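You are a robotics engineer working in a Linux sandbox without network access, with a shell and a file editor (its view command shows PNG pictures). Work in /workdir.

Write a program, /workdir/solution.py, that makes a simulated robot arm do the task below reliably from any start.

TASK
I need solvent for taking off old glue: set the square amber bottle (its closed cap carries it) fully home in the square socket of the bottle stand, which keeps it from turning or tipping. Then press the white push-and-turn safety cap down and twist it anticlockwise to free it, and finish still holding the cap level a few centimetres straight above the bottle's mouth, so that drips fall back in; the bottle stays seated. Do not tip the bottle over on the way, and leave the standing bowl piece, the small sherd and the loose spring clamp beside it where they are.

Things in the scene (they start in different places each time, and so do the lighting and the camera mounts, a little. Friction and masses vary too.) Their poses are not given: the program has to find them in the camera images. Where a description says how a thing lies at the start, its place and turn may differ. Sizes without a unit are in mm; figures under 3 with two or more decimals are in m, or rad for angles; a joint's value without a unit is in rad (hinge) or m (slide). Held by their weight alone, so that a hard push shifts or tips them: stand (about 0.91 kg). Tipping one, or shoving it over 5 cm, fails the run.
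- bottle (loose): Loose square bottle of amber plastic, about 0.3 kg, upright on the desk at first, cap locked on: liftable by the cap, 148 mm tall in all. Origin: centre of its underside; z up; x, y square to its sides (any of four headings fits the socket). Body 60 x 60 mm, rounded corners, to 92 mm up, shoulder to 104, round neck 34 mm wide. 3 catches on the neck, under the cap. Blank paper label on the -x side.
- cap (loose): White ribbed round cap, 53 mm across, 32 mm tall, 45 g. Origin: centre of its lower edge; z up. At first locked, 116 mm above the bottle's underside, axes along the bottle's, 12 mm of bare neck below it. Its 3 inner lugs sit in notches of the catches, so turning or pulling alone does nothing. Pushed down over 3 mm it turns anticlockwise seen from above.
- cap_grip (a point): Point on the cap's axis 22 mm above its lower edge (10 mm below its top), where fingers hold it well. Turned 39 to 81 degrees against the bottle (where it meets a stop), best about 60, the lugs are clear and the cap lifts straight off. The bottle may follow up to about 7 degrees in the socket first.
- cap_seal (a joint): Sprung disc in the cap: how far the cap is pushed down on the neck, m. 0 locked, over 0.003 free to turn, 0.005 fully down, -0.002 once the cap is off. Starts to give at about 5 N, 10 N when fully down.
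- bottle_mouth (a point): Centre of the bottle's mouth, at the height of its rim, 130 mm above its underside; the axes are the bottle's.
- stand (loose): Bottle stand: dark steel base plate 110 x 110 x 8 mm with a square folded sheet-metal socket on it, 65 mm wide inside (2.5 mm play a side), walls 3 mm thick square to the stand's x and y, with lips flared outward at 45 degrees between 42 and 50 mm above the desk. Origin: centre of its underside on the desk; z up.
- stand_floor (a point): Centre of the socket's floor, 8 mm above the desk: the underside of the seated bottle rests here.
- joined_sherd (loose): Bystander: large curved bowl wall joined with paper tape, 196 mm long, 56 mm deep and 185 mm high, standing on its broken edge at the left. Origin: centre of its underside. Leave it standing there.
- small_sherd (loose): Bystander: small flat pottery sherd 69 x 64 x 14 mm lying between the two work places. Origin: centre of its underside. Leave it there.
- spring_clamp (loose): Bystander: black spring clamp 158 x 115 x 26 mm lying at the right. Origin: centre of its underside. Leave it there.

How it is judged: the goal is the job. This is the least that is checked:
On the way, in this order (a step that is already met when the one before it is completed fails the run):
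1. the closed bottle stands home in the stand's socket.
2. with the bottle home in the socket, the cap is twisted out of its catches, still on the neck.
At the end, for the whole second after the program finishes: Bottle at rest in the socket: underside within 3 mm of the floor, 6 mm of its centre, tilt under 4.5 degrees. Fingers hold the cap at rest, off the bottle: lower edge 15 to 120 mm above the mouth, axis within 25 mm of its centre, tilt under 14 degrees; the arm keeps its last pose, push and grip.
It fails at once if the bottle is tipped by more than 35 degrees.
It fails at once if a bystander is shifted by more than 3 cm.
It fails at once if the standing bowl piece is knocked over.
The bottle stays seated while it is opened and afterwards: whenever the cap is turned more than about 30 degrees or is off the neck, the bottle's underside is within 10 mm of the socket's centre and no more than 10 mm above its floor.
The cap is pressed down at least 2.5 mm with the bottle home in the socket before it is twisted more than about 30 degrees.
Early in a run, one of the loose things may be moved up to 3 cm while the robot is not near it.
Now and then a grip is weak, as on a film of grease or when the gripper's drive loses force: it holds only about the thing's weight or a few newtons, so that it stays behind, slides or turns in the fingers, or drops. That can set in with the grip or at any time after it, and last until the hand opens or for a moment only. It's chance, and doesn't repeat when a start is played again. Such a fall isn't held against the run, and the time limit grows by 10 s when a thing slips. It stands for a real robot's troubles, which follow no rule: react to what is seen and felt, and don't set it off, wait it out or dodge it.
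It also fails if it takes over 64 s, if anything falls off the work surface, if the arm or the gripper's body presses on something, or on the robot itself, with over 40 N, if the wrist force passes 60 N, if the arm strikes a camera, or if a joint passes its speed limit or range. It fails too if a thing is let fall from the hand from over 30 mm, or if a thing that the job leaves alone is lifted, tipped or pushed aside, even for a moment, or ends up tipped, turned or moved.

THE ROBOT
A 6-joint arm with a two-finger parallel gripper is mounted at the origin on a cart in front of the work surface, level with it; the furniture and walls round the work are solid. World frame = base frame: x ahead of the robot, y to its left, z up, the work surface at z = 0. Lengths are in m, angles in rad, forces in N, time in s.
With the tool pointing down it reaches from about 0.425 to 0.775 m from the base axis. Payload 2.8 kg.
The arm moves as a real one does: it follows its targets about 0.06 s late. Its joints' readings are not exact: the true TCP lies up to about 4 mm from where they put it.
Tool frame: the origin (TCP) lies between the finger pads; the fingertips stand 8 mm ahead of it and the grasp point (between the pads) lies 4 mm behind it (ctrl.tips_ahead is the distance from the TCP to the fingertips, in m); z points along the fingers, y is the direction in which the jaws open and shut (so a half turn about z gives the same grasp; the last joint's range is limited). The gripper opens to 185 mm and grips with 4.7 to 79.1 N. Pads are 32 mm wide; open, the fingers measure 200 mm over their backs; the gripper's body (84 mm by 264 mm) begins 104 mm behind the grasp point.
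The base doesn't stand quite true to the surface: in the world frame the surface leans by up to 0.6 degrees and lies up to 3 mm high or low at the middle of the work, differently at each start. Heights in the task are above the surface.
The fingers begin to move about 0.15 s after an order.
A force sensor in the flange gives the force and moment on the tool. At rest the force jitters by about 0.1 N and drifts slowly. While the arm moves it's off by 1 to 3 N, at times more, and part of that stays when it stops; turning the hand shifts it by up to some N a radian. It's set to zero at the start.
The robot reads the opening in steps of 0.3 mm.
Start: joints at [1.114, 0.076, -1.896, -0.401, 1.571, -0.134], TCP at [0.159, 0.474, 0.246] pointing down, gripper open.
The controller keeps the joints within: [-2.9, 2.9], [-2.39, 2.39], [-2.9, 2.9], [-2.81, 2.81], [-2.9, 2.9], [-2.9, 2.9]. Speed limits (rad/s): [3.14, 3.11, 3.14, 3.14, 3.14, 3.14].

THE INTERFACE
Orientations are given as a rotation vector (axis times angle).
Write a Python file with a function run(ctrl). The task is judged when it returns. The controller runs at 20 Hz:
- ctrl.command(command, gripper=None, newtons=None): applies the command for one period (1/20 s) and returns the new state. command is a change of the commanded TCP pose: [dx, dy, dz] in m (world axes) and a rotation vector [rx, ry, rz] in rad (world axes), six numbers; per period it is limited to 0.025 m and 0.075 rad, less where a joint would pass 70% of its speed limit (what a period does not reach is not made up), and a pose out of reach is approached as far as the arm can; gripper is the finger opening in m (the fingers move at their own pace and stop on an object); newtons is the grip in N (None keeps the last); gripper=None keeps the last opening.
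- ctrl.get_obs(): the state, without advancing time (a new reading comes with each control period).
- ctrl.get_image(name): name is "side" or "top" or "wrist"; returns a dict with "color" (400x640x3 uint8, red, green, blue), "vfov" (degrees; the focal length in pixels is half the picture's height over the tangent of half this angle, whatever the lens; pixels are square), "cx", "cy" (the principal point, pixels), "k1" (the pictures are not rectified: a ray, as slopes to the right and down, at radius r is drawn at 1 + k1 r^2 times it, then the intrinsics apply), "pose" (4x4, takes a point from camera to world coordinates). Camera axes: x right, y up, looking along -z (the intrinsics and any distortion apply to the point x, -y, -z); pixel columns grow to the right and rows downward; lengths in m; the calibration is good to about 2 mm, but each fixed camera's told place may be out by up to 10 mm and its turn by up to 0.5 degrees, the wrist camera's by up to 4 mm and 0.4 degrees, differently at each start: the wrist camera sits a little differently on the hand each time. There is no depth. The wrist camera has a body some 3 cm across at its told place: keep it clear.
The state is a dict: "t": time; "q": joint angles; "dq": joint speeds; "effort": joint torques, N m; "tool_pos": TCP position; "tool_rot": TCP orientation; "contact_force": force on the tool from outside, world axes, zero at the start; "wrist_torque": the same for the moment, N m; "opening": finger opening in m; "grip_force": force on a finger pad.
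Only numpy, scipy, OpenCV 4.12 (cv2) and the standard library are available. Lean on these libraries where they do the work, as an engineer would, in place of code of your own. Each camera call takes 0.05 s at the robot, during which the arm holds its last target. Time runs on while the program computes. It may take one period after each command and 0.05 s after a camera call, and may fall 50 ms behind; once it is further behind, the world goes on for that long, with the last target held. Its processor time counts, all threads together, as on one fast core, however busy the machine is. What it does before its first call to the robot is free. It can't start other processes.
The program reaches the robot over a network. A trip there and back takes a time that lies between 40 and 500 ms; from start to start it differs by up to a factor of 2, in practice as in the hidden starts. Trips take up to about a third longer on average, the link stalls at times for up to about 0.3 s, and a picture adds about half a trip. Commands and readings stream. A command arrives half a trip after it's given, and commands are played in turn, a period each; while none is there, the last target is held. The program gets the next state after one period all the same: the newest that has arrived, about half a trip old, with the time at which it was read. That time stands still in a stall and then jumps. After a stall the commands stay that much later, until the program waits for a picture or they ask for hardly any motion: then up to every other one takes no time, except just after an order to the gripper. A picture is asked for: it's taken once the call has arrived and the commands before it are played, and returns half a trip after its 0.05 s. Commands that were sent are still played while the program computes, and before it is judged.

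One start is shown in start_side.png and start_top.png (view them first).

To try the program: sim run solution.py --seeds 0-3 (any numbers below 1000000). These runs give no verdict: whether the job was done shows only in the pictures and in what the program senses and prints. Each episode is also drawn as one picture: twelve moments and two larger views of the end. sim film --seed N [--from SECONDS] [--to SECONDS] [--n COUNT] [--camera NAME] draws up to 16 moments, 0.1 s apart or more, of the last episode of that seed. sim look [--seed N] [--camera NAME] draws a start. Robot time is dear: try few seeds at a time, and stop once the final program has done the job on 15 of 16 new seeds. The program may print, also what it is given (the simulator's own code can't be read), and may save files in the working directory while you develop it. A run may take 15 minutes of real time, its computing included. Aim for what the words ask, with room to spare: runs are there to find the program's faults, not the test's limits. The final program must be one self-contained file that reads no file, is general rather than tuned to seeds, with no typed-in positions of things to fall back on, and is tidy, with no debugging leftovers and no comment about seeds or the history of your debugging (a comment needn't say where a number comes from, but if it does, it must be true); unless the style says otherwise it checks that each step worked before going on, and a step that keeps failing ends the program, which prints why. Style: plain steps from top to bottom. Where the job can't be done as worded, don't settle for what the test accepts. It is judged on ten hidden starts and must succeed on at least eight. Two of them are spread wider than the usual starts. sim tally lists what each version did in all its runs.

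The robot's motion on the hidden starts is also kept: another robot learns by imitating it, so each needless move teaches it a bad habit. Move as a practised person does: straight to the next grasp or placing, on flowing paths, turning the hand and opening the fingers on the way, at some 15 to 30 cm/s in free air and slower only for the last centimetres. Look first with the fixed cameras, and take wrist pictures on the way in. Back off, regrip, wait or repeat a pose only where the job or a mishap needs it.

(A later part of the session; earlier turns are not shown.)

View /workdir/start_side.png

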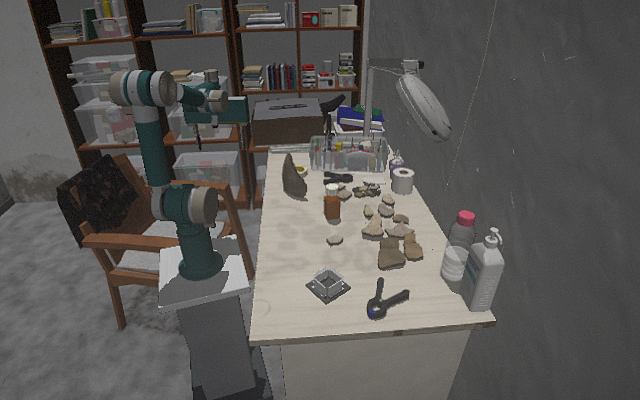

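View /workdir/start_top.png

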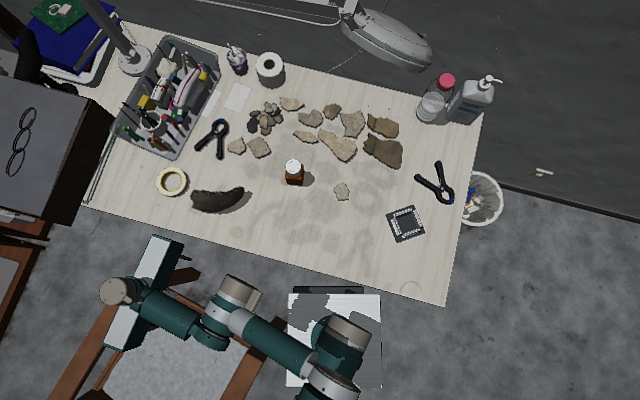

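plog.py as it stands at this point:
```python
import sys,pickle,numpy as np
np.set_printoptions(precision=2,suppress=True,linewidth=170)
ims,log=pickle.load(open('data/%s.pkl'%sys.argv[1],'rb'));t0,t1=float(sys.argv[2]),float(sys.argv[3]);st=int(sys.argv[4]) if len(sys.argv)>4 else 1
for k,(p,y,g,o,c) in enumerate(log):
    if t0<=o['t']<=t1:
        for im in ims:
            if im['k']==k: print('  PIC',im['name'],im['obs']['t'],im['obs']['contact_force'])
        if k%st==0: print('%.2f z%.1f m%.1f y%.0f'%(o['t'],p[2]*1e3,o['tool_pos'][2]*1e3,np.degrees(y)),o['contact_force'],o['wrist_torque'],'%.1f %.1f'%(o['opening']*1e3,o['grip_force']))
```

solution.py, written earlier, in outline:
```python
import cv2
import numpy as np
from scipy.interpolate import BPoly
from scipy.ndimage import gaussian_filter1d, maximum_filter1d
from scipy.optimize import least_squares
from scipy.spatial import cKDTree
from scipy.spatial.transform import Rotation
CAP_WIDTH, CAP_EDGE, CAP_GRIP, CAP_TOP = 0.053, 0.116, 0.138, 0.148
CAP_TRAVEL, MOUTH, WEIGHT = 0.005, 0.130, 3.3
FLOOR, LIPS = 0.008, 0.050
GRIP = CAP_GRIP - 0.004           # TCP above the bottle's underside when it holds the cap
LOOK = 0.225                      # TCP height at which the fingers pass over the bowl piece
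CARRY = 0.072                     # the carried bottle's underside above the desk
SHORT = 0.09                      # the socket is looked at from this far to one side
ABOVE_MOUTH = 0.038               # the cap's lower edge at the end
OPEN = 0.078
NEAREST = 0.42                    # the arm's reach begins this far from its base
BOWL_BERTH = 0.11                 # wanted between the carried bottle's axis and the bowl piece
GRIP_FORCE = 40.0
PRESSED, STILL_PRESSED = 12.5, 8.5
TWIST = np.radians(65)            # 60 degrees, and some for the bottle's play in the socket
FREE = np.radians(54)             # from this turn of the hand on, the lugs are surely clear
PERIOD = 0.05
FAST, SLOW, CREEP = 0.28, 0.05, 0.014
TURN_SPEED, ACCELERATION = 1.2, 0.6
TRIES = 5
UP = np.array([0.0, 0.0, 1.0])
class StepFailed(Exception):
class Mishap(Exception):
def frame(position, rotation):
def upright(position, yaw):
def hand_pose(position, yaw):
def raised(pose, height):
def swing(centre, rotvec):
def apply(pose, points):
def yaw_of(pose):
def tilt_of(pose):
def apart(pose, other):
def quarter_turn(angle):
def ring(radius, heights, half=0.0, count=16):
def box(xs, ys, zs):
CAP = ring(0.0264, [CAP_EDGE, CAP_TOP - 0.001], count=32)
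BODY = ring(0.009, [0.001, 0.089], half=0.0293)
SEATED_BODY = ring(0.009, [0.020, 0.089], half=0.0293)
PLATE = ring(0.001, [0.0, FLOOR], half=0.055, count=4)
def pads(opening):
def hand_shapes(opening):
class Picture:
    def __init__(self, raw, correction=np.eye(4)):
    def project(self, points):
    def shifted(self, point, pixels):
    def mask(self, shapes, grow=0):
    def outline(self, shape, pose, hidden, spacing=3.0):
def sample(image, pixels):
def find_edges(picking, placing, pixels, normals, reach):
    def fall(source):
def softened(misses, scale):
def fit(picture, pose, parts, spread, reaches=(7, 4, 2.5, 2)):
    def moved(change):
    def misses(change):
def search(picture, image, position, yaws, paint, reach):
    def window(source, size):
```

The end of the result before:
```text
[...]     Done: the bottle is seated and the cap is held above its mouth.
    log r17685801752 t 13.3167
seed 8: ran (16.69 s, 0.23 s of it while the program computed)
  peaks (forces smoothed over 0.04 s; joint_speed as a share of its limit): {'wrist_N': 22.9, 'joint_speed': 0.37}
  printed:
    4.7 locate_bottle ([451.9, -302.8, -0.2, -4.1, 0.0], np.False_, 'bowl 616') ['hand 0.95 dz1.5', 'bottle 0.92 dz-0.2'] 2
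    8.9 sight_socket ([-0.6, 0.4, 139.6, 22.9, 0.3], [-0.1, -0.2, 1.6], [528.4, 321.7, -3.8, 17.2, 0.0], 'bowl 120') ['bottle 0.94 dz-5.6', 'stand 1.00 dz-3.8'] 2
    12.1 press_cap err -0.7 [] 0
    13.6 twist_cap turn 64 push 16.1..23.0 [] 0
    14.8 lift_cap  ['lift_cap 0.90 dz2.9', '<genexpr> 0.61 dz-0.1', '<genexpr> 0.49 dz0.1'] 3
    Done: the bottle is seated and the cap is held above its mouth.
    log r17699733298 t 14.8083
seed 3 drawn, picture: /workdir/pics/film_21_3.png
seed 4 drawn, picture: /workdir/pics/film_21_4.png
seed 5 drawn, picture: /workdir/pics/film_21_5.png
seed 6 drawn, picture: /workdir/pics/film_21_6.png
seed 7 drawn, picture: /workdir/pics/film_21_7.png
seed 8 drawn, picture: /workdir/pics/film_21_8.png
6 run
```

```bash
cd /workdir; cat > off.py <<'E'
import solution as V, pickle, glob, time
from solution import *
np.set_printoptions(precision=2,suppress=True,linewidth=190)
def tool(o): return frame(o['tool_pos'],Rotation.from_rotvec(o['tool_rot']))
def ov(p,raw,items,c,half=70,S=4):
    u0=np.round(p.project(c)).astype(int)-half
    a=cv2.warpAffine(raw['color'],np.array([[S,0,(.5-u0[0])*S-.5],[0,S,(.5-u0[1])*S-.5]]),(2*half*S,)*2,flags=cv2.INTER_CUBIC)
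    for sh,T,h in items:
        for u in p.outline(sh,T,h)[1]: cv2.circle(a,tuple(int(v) for v in (u-u0+.5)*S),1,(0,255,0),-1)
    return a
def show(T): return np.r_[T[:3,3]*1e3,np.degrees(yaw_of(T)),np.degrees(tilt_of(T))]
def load(n):
    ims,log=pickle.load(open('data/%s.pkl'%n,'rb'))
    W=[i for i in ims if i['name']=='wrist'];w=W[0]
    T=tool(w['obs']);p=Picture(w);F,q=fit_hand(p,T,w['obs']['opening'])
    tic=np.linalg.inv(p.pose)@T;corr=tic@np.linalg.inv(F)@p.pose;P=[]
    for im in W[1:]:
        p=Picture(im,corr);p.tool=im['pose']@tic;p.hand=[apply(p.tool,x) for x in hand_shapes(im['obs']['opening'])];p.raw=im;P.append(p)
    return P,ims,log
E
cat > t5.py <<'E'
from off import *
import sys
A=[];B=[]
for n in sys.argv[1:]:
    P,ims,log=load(n);p=P[0]
    b,q=fit_bottle(p,search_bottle(p,p.tool[:3,3]*[1,1,0],.07),STANDING)
    A.append(ov(p,p.raw,[(BODY,b,p.hand+[apply(b,CAP)]),(CAP,b,p.hand)],b[:3,3]+.1*UP,48,5))
    held=np.linalg.inv(hand_pose(GRIP*UP,yaw_of(p.tool)-yaw_of(b)));p=P[1]
    h,q2=fit_bottle(p,p.tool@held,HANGING);H=np.linalg.inv(p.tool)@h
    B.append(ov(p,p.raw,[(BODY,h,p.hand+[apply(h,CAP)]),(CAP,h,p.hand)],h[:3,3]+.1*UP,80,3))
    print(n,show(b),round(q,2),show(H),round(np.degrees(yaw_of(held)),1),round(q2,2))
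while len(A)%4: A.append(0*A[0]);B.append(0*B[0])
cv2.imwrite('pics/w.png',np.vstack([np.hstack(X[i:i+4]) for i in range(0,len(A),4) for X in(A,B)])[...,::-1])
E
python3 t5.py r17647410748 r17658432384 r17645510187 r17651377237 r17685801752 r17699733298
```

View /workdir/pics/w.png

```text
r17647410748 [487.2  117.36  -0.39  60.09   0.  ] 0.77 [ -2.15   0.04 138.02 -80.31   0.18] -80.2 0.81
r17658432384 [ 422.79 -212.06   -0.26   81.84    0.02] 0.65 [  1.28   1.11 124.51 -62.48   0.33] -61.9 0.66
r17645510187 [559.92  90.21  -0.36   2.13   0.03] 0.69 [ -2.29  -0.2  136.11 -19.54   0.29] -22.2 0.98
r17651377237 [ 487.25 -208.01   -0.37   22.65    0.03] 0.83 [ -2.05  -0.58 135.42   0.43   0.27] -2.7 0.78
r17685801752 [493.61 219.07  -0.06  55.01   0.03] 0.91 [ -0.42  -0.3  134.66 -73.84   0.23] -75.1 0.94
r17699733298 [ 451.89 -302.84   -0.21   -4.13    0.03] 0.92 [ -0.58   0.42 139.65  22.94   0.31] 24.1 0.94
```

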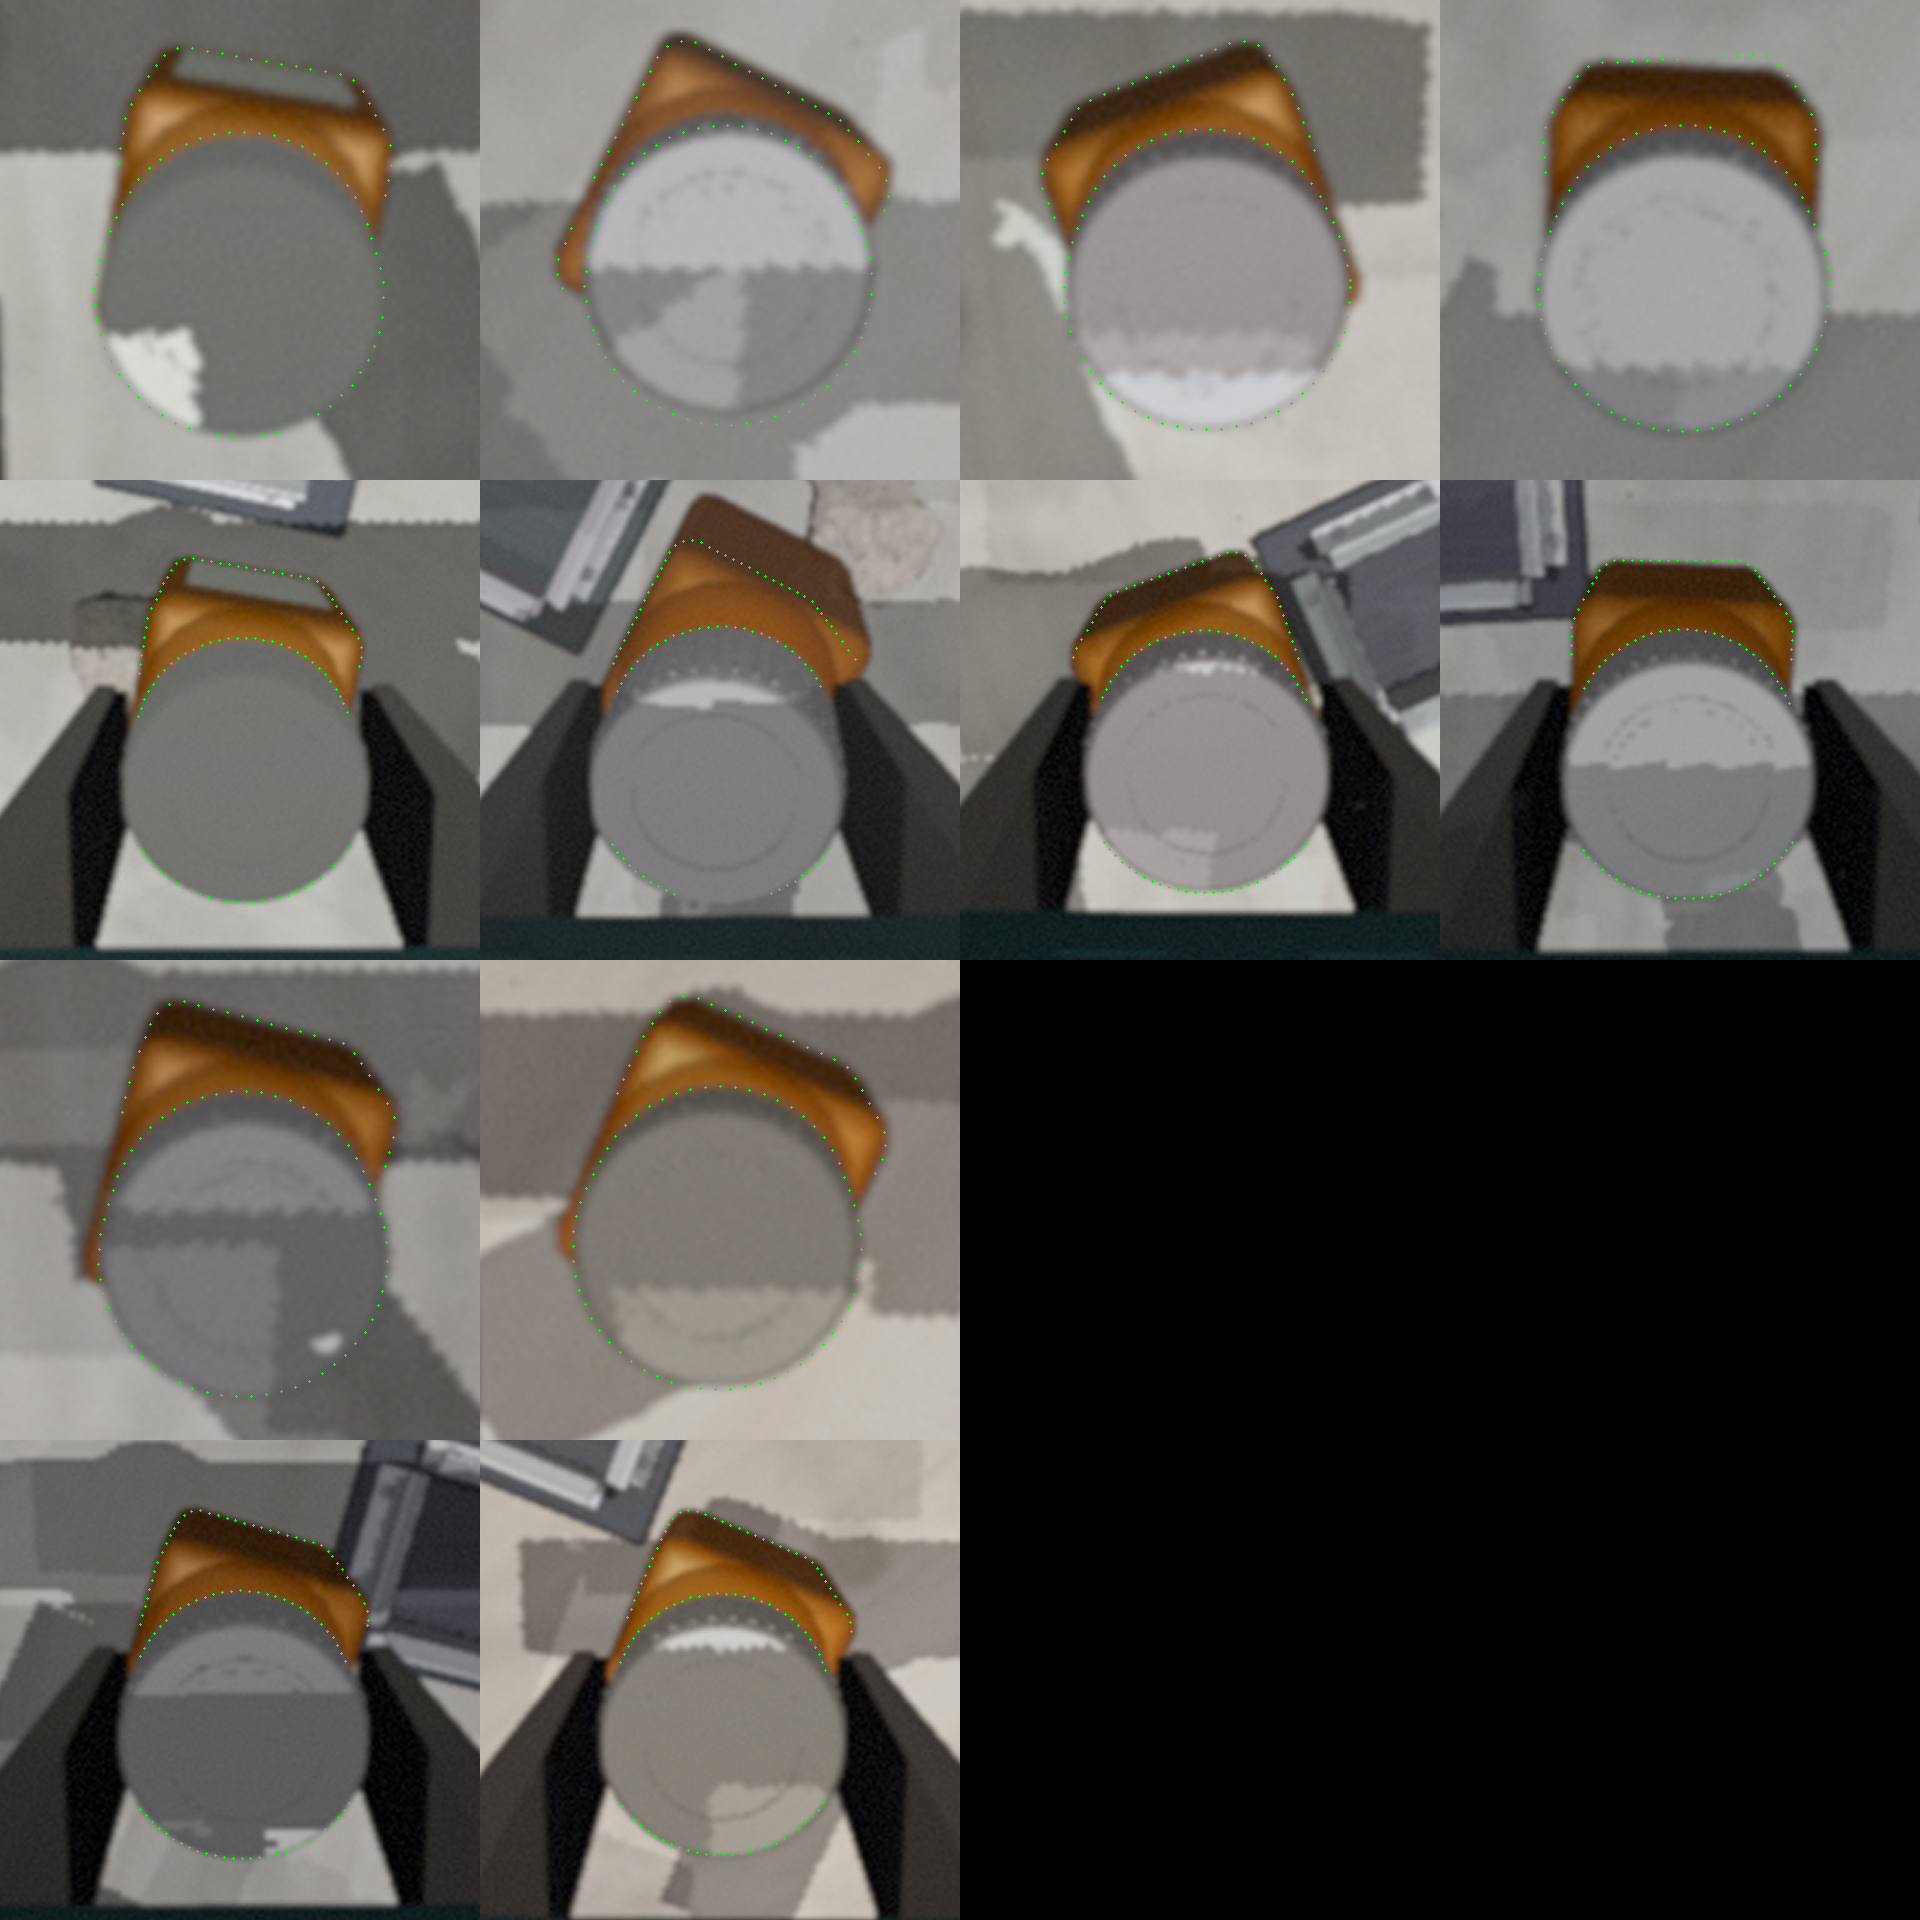

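```bash
cd /workdir; cat > t6.py <<'E'
from off import *
N='r17647410748 r17658432384 r17645510187 r17651377237 r17685801752 r17699733298 r17283384276 r17286494363 r17288389194'.split()
R=[]
for n in N:
    P,_,_=load(n);c=[]
    for p in(P[0],P[1],P[-1]):
        r,g,b=cv2.split(cv2.GaussianBlur(p.shade,(0,0),.7));a=(r-g)[110:270,250:420]
        c.append(cv2.applyColorMap((a*255/.8).clip(0,255).astype(np.uint8),cv2.COLORMAP_TURBO))
    R.append(np.vstack(c))
cv2.imwrite('pics/w.png',cv2.resize(np.hstack(R),None,fx=1.3,fy=1.3))
E
python3 t6.py; python3 plog.py r17645510187 7.5 12.7; python3 plog.py r17685801752 9.9 12.4
```

View /workdir/pics/w.png

```text
7.50 z208.5 m211.9 y-103 [ 7.23 -3.04 -3.45] [-0.17 -0.33 -0.2 ] 52.2 40.0
7.55 z206.7 m212.0 y-102 [ 3.43 -3.49 -2.92] [-0.23 -0.32 -0.2 ] 52.2 40.0
7.60 z204.1 m211.3 y-102 [ 4.45 -3.92 -3.85] [-0.31 -0.22 -0.19] 52.2 40.0
7.65 z201.0 m210.2 y-102 [ 4.04 -3.81 -4.7 ] [-0.29 -0.08 -0.19] 52.2 40.0
7.70 z196.9 m209.6 y-102 [ 3.99 -4.83 -3.8 ] [-0.37 -0.12 -0.19] 52.2 40.0
7.75 z192.2 m208.4 y-102 [ 3.95 -3.52 -3.28] [-0.39 -0.14 -0.19] 52.2 40.0
7.80 z188.7 m205.7 y-102 [ 4.15 -3.54 -2.08] [-0.31 -0.17 -0.18] 52.2 40.0
7.85 z186.2 m201.4 y-102 [ 4.44 -4.85 -3.88] [-0.33 -0.22 -0.18] 52.2 40.0
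7.90 z183.7 m196.3 y-102 [ 5.67 -3.22 -3.73] [-0.3  -0.24 -0.17] 52.2 40.0
7.95 z181.2 m191.3 y-102 [ 4.99 -2.53 -5.23] [-0.14 -0.23 -0.18] 52.2 40.0
8.00 z178.7 m187.6 y-102 [ 5.27 -2.39 -5.63] [-0.12 -0.23 -0.19] 52.2 40.0
8.05 z176.2 m185.1 y-102 [ 5.53 -2.68 -4.23] [-0.16 -0.26 -0.19] 52.2 40.0
8.10 z173.8 m183.0 y-102 [ 4.69 -2.61 -3.56] [-0.15 -0.27 -0.17] 52.2 40.0
8.15 z171.3 m180.7 y-102 [ 4.85 -3.44 -3.32] [-0.15 -0.29 -0.18] 52.2 40.0
8.20 z168.8 m178.2 y-102 [ 4.27 -2.95 -3.91] [-0.19 -0.27 -0.17] 52.2 40.0
8.25 z166.3 m175.5 y-102 [ 4.99 -1.99 -3.69] [-0.15 -0.27 -0.19] 52.2 40.0
8.30 z163.8 m172.7 y-102 [ 4.95 -2.58 -3.43] [-0.17 -0.28 -0.19] 52.2 40.0
8.35 z161.3 m170.1 y-102 [ 5.28 -2.81 -3.65] [-0.16 -0.29 -0.2 ] 52.2 40.0
8.40 z158.8 m167.5 y-102 [ 5.1  -2.83 -4.66] [-0.16 -0.29 -0.2 ] 52.2 40.0
8.45 z156.3 m164.9 y-102 [ 5.12 -2.54 -4.04] [-0.16 -0.28 -0.18] 52.2 40.0
8.50 z153.8 m162.4 y-102 [ 4.7  -2.66 -3.59] [-0.17 -0.29 -0.19] 52.2 40.0
8.55 z151.4 m159.9 y-102 [ 5.25 -2.07 -3.79] [-0.15 -0.28 -0.19] 52.2 40.0
8.60 z149.1 m157.3 y-102 [ 4.72 -1.91 -3.2 ] [-0.18 -0.27 -0.19] 52.2 40.0
8.65 z147.5 m154.8 y-102 [ 5.48 -2.56 -3.74] [-0.17 -0.29 -0.2 ] 52.2 40.0
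8.70 z146.8 m152.3 y-102 [ 5.92 -3.63 -3.86] [-0.19 -0.29 -0.19] 52.2 40.0
8.75 z146.1 m149.9 y-102 [ 5.54 -3.28 -3.93] [-0.19 -0.26 -0.17] 52.2 40.0
8.80 z145.4 m147.9 y-102 [ 5.07 -2.45 -4.18] [-0.14 -0.28 -0.18] 52.2 40.0
8.85 z144.7 m146.7 y-102 [ 4.46 -3.4  -4.03] [-0.15 -0.22 -0.17] 52.2 40.0
8.90 z144.0 m146.3 y-102 [ 4.59 -3.37 -3.72] [-0.21 -0.23 -0.18] 52.2 40.0
8.95 z143.3 m146.1 y-102 [ 4.36 -2.97 -3.35] [-0.22 -0.28 -0.17] 52.2 40.0
9.00 z142.6 m145.8 y-102 [ 4.56 -3.41 -3.64] [-0.2  -0.27 -0.18] 52.2 40.0
9.05 z141.9 m145.3 y-102 [ 4.43 -3.01 -3.49] [-0.17 -0.26 -0.17] 52.2 40.0
9.10 z141.2 m144.5 y-102 [ 3.91 -3.09 -3.45] [-0.16 -0.27 -0.18] 52.2 40.0
9.15 z140.5 m143.7 y-102 [ 4.69 -2.73 -2.94] [-0.13 -0.28 -0.19] 52.2 40.0
9.20 z139.8 m142.9 y-102 [ 5.02 -3.06 -3.49] [-0.15 -0.29 -0.2 ] 52.2 40.0
9.25 z139.1 m142.1 y-102 [ 4.79 -2.91 -3.21] [-0.14 -0.29 -0.19] 52.2 40.0
9.30 z138.4 m141.4 y-102 [ 4.72 -3.11 -3.07] [-0.15 -0.27 -0.2 ] 52.2 40.0
9.35 z137.7 m140.7 y-102 [ 5.22 -2.81 -2.89] [-0.16 -0.29 -0.19] 52.2 40.0
9.40 z137.0 m140.0 y-102 [ 4.89 -2.92 -3.79] [-0.17 -0.28 -0.19] 52.2 40.0
9.45 z136.3 m139.5 y-102 [ 4.57 -2.86  0.16] [-0.12 -0.31 -0.17] 52.2 40.0
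9.50 z135.6 m139.3 y-102 [ 4.52 -2.62  2.91] [ 0.07 -0.17 -0.19] 52.2 40.0
9.55 z134.9 m139.1 y-102 [ 3.61 -2.28  5.5 ] [ 0.03 -0.   -0.18] 52.2 40.0
9.60 z134.2 m138.7 y-102 [ 3.91 -2.76  6.67] [ 0.05  0.02 -0.17] 52.2 40.0
9.65 z133.6 m138.0 y-102 [ 4.53 -2.48  7.25] [ 0.04 -0.07 -0.18] 52.2 40.0
9.70 z133.1 m137.3 y-102 [ 4.09 -1.67  7.45] [ 0.14 -0.01 -0.19] 52.2 40.0
9.75 z132.6 m136.6 y-102 [ 3.74 -1.87  7.78] [ 0.19  0.04 -0.18] 52.2 40.0
9.80 z132.2 m136.1 y-102 [ 3.83 -1.85  8.63] [ 0.2   0.04 -0.19] 52.2 40.0
9.85 z131.8 m135.6 y-102 [ 3.58 -1.67  9.32] [ 0.18  0.09 -0.19] 52.2 40.0
9.90 z131.4 m135.2 y-102 [ 3.26 -1.17  9.52] [ 0.18  0.11 -0.19] 52.2 40.0
9.95 z131.2 m134.8 y-102 [ 3.11 -1.43  9.64] [ 0.25  0.2  -0.19] 52.2 40.0
10.00 z130.9 m134.4 y-102 [ 2.91 -1.22 10.02] [ 0.27  0.2  -0.19] 52.2 40.0
10.05 z130.7 m134.3 y-102 [ 2.32 -0.79 13.53] [ 0.39  0.39 -0.2 ] 52.2 40.0
10.10 z130.7 m134.3 y-102 [ 2.25 -0.52 13.32] [ 0.39  0.4  -0.19] 52.2 40.0
10.15 z130.7 m134.2 y-101 [ 2.3  -0.46 14.39] [ 0.43  0.45 -0.19] 52.2 40.0
10.20 z130.7 m134.2 y-100 [ 1.94 -0.33 15.4 ] [ 0.52  0.52 -0.2 ] 52.2 40.0
10.25 z130.7 m134.2 y-99 [ 2.64 -1.27 14.37] [ 0.36  0.32 -0.21] 52.2 40.0
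10.30 z130.7 m134.3 y-97 [ 4.28 -2.13 11.97] [ 0.08 -0.11 -0.23] 52.2 40.0
10.35 z130.7 m134.3 y-95 [ 4.32 -1.92 12.38] [ 0.01 -0.23 -0.21] 52.2 40.0
10.40 z130.7 m134.3 y-93 [ 4.25 -2.35 12.08] [-0.   -0.26 -0.21] 52.2 40.0
10.45 z130.7 m134.3 y-90 [ 4.03 -1.2  12.08] [ 0.03 -0.24 -0.18] 52.2 40.0
10.50 z130.7 m134.3 y-87 [ 4.62 -0.97 12.18] [ 0.03 -0.25 -0.2 ] 52.2 40.0
10.55 z130.7 m134.3 y-84 [ 4.29 -2.09 12.13] [-0.03 -0.23 -0.19] 52.2 40.0
10.60 z130.7 m134.3 y-81 [ 3.98 -1.95 12.03] [-0.04 -0.2  -0.18] 52.2 40.0
10.65 z130.7 m134.3 y-78 [ 4.08 -1.25 11.57] [-0.01 -0.2  -0.16] 52.2 40.0
10.70 z130.7 m134.3 y-75 [ 3.46 -2.21 12.27] [ 0.   -0.21 -0.16] 52.2 40.0
10.75 z130.7 m134.3 y-71 [ 4.56 -0.96 12.16] [ 0.02 -0.17 -0.14] 52.2 40.0
10.80 z130.7 m134.3 y-68 [ 4.86 -1.08 12.26] [ 0.07 -0.17 -0.13] 52.2 40.0
10.85 z130.7 m134.3 y-65 [ 4.01 -1.43 12.47] [ 0.05 -0.15 -0.12] 52.2 40.0
10.90 z130.7 m134.3 y-61 [ 2.55 -1.19 12.68] [ 0.07 -0.15 -0.11] 52.2 40.0
10.95 z130.7 m134.3 y-58 [ 3.96 -0.38 12.71] [ 0.07 -0.17 -0.13] 52.2 40.0
11.00 z130.7 m134.3 y-55 [ 3.45 -0.35 12.99] [ 0.13 -0.09 -0.1 ] 52.2 40.0
11.05 z130.7 m134.3 y-52 [ 2.86  1.07 14.55] [ 0.46  0.16 -0.11] 52.2 40.0
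11.10 z130.7 m134.3 y-49 [ 1.55  2.79 14.13] [ 0.81  0.38 -0.09] 52.2 40.0
11.15 z130.7 m134.3 y-47 [ 1.55  2.72 14.65] [ 0.87  0.47 -0.1 ] 52.2 40.0
11.20 z130.7 m134.2 y-44 [ 0.93  2.52 17.93] [ 0.89  0.53 -0.1 ] 52.2 40.0
11.25 z130.7 m134.2 y-42 [-0.17  3.51 19.91] [ 0.98  0.67 -0.1 ] 52.2 40.0
11.30 z130.7 m134.2 y-41 [-1.22  4.57 21.39] [ 1.11  0.8  -0.11] 52.2 40.0
11.35 z130.7 m134.1 y-39 [-0.91  3.91 23.49] [ 1.2   0.91 -0.11] 52.2 40.0
11.40 z130.7 m134.1 y-38 [-2.23  4.84 25.03] [ 1.34  1.08 -0.1 ] 52.2 40.0
11.45 z130.7 m134.1 y-37 [-2.86  5.02 27.57] [ 1.43  1.16 -0.09] 52.2 40.0
11.50 z130.7 m134.1 y-37 [-3.2   5.3  27.89] [ 1.48  1.24 -0.09] 52.2 40.0
11.55 z130.7 m134.1 y-37 [-2.59  4.83 29.23] [ 1.53  1.23 -0.11] 52.2 40.0
11.60 z130.7 m134.1 y-37 [-3.07  6.1  29.67] [ 1.58  1.27 -0.11] 52.2 40.0
11.65 z131.4 m134.1 y-37 [-2.37  5.53 30.02] [ 1.59  1.29 -0.09] 52.2 40.0
11.70 z133.6 m134.1 y-37 [-2.92  5.66 30.08] [ 1.59  1.3  -0.11] 52.2 40.0
11.75 z137.2 m134.0 y-37 [-2.81  4.68 31.42] [ 1.44  1.13 -0.11] 52.2 40.0
11.80 z141.6 m134.1 y-37 [ 3.67 -1.89 23.01] [-0.16 -0.49 -0.06] 52.2 40.0
11.85 z146.1 m134.3 y-37 [ 4.37 -2.66 10.29] [-0.37 -0.52 -0.02] 52.2 40.0
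11.90 z150.5 m135.3 y-37 [ 3.4  -2.16  6.93] [-0.28 -0.39 -0.01] 52.2 40.0
11.95 z154.9 m138.3 y-37 [ 2.8  -1.59  4.14] [-0.39 -0.33 -0.04] 52.2 40.0
12.00 z159.4 m142.4 y-37 [ 3.   -0.68 -0.48] [-0.05 -0.18 -0.03] 52.2 40.0
12.05 z163.8 m146.4 y-37 [ 2.64  0.29 -1.14] [-0.04 -0.17 -0.02] 52.2 40.0
12.10 z168.2 m150.6 y-37 [ 2.92  0.42 -0.61] [-0.04 -0.16 -0.03] 52.2 40.0
12.15 z172.7 m155.0 y-37 [ 2.34 -0.4   0.35] [-0.06 -0.15 -0.  ] 52.2 40.0
12.20 z177.1 m159.4 y-37 [ 3.05 -0.42  0.14] [-0.02 -0.15 -0.05] 52.2 40.0
12.25 z181.5 m163.8 y-37 [ 3.04 -0.26 -0.53] [-0.08 -0.14 -0.01] 52.2 40.0
12.30 z186.0 m168.3 y-37 [ 1.38  0.57 -0.81] [-0.07 -0.13 -0.01] 52.2 40.0
12.35 z189.6 m172.7 y-37 [ 2.42  0.4  -0.63] [-0.05 -0.16 -0.03] 52.2 40.0
12.40 z191.8 m177.0 y-37 [ 3.07 -0.8   0.08] [-0.07 -0.19 -0.01] 52.2 40.0
12.45 z192.5 m181.5 y-37 [ 2.54 -0.68 -1.36] [-0.06 -0.2  -0.03] 52.2 40.0
9.92 z139.8 m142.7 y-70 [-0.18 -3.6  -2.82] [-0.08  0.01 -0.02] 52.2 39.9
9.97 z139.1 m142.0 y-70 [-0.08 -3.67 -2.55] [-0.08  0.02 -0.03] 52.2 39.9
10.02 z138.4 m141.3 y-70 [-0.3  -2.75 -2.88] [-0.08  0.   -0.03] 52.2 39.9
10.07 z137.7 m140.6 y-70 [-0.18 -3.55 -3.02] [-0.08  0.01 -0.04] 52.2 39.9
10.12 z137.0 m140.1 y-70 [-0.42 -2.64  1.56] [ 0.04  0.05 -0.02] 52.2 39.9
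10.17 z136.3 m139.9 y-70 [-0.81 -2.67  3.68] [ 0.09  0.16 -0.03] 52.2 39.9
10.22 z135.6 m139.7 y-70 [-1.95 -2.43  4.91] [ 0.    0.29 -0.03] 52.2 39.9
10.27 z134.9 m139.1 y-70 [-1.24 -2.5   5.78] [ 0.03  0.26 -0.03] 52.2 39.9
10.32 z134.2 m138.4 y-70 [-1.47 -2.5   6.11] [ 0.04  0.24 -0.03] 52.2 39.9
10.37 z133.5 m137.7 y-70 [-1.84 -2.48  7.26] [ 0.13  0.32 -0.03] 52.2 39.9
10.42 z132.8 m137.1 y-70 [-1.9  -2.22  8.28] [ 0.13  0.32 -0.03] 52.2 39.9
10.47 z132.2 m136.5 y-70 [-1.7  -2.15  8.44] [ 0.14  0.37 -0.03] 52.2 39.9
10.52 z131.7 m135.9 y-70 [-1.97 -1.9   9.39] [ 0.17  0.43 -0.03] 52.2 39.9
10.57 z131.2 m135.2 y-70 [-1.93 -1.84  9.91] [ 0.17  0.42 -0.03] 52.2 39.9
10.62 z130.8 m134.9 y-70 [-2.39 -1.61 16.28] [ 0.24  0.52 -0.04] 52.2 40.0
10.67 z130.8 m134.9 y-70 [-4.13 -1.23 17.85] [ 0.35  0.98 -0.02] 52.2 40.0
10.72 z130.8 m134.8 y-69 [-5.46 -1.53 20.16] [ 0.33  1.19 -0.01] 52.2 40.0
10.77 z130.8 m134.8 y-68 [-6.05 -1.52 22.52] [ 0.44  1.45 -0.01] 52.2 40.0
10.82 z130.8 m134.8 y-67 [-5.61 -1.16 21.19] [ 0.37  1.21 -0.07] 52.2 40.0
10.87 z130.8 m134.8 y-65 [-2.43 -2.7  18.33] [ 0.07  0.53 -0.07] 52.2 40.0
10.92 z130.8 m134.9 y-63 [-0.48 -2.69 16.62] [-0.04  0.17 -0.07] 52.2 40.0
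10.97 z130.8 m134.9 y-61 [-0.01 -2.52 15.86] [-0.05  0.12 -0.06] 52.2 40.0
11.02 z130.8 m134.9 y-58 [ 0.44 -1.81 16.3 ] [-0.03  0.09 -0.07] 52.2 40.0
11.07 z130.8 m134.9 y-55 [-0.26 -2.25 16.39] [-0.04  0.11 -0.06] 52.2 40.0
11.12 z130.8 m134.9 y-52 [-0.54 -2.   15.51] [-0.05  0.1  -0.06] 52.2 40.0
11.17 z130.8 m134.9 y-49 [-1.27 -2.95 16.62] [-0.1   0.14 -0.07] 52.2 40.0
11.22 z130.8 m134.9 y-46 [-2.05 -3.52 16.59] [-0.1   0.15 -0.06] 52.2 40.0
11.27 z130.8 m134.9 y-43 [-1.1  -3.18 17.78] [-0.09  0.14 -0.06] 52.2 40.0
11.32 z130.8 m134.9 y-39 [ 0.11 -3.52 16.83] [-0.08  0.13 -0.06] 52.2 40.0
11.37 z130.8 m134.9 y-36 [-0.6  -1.89 15.69] [-0.08  0.12 -0.05] 52.2 40.0
11.42 z130.8 m134.9 y-33 [-0.5  -2.67 16.27] [-0.07  0.13 -0.05] 52.2 40.0
11.47 z130.8 m134.9 y-29 [ 0.18 -1.95 16.39] [-0.06  0.11 -0.05] 52.2 40.0
11.52 z130.8 m134.9 y-26 [-0.66 -2.02 16.09] [-0.06  0.12 -0.06] 52.2 40.0
11.57 z130.8 m134.9 y-23 [-0.77 -2.68 15.64] [-0.07  0.11 -0.05] 52.2 40.0
11.62 z130.8 m134.9 y-20 [ 0.4  -2.16 16.96] [-0.04  0.1  -0.05] 52.2 40.0
11.67 z130.8 m134.8 y-17 [-0.44 -1.6  19.17] [-0.09  0.06 -0.05] 52.2 40.0
11.72 z130.8 m134.8 y-15 [-0.8  -2.28 21.89] [-0.09  0.11 -0.06] 52.2 40.0
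11.77 z130.8 m134.8 y-12 [-0.56 -2.47 22.08] [-0.07  0.13 -0.08] 52.2 40.0
11.82 z130.8 m134.8 y-10 [-0.54 -1.74 23.91] [-0.1   0.09 -0.07] 52.2 40.0
11.87 z130.8 m134.8 y-8 [-1.51 -0.82 23.81] [-0.05  0.13 -0.07] 52.2 40.0
11.92 z130.8 m134.8 y-7 [ 0.16 -0.9  24.26] [-0.06  0.08 -0.07] 52.2 40.0
11.93 z130.8 m134.8 y-6 [ 0.47 -1.28 23.78] [-0.08  0.08 -0.06] 52.2 40.0
12.02 z130.8 m134.8 y-5 [-0.34 -0.49 23.32] [-0.05  0.06 -0.07] 52.2 40.0
12.07 z130.8 m134.8 y-5 [-0.44 -1.12 23.49] [-0.05  0.07 -0.05] 52.2 40.0
12.12 z130.8 m134.8 y-5 [-0.19 -0.56 24.03] [-0.06  0.05 -0.09] 52.2 40.0
12.17 z130.8 m134.8 y-5 [-0.22 -0.6  23.74] [-0.05  0.07 -0.07] 52.2 40.0
12.22 z131.6 m134.8 y-5 [ 0.39 -0.69 24.04] [-0.04  0.09 -0.07] 52.2 40.0
12.27 z133.7 m134.8 y-5 [ 0.02 -0.58 23.53] [-0.04  0.1  -0.07] 52.2 40.0
12.32 z137.3 m134.8 y-5 [ 0.58 -1.07 24.73] [-0.16 -0.06 -0.07] 52.2 40.0
12.37 z141.7 m134.8 y-5 [ 2.28 -2.46 23.93] [-0.49 -0.58 -0.06] 52.2 40.0
```

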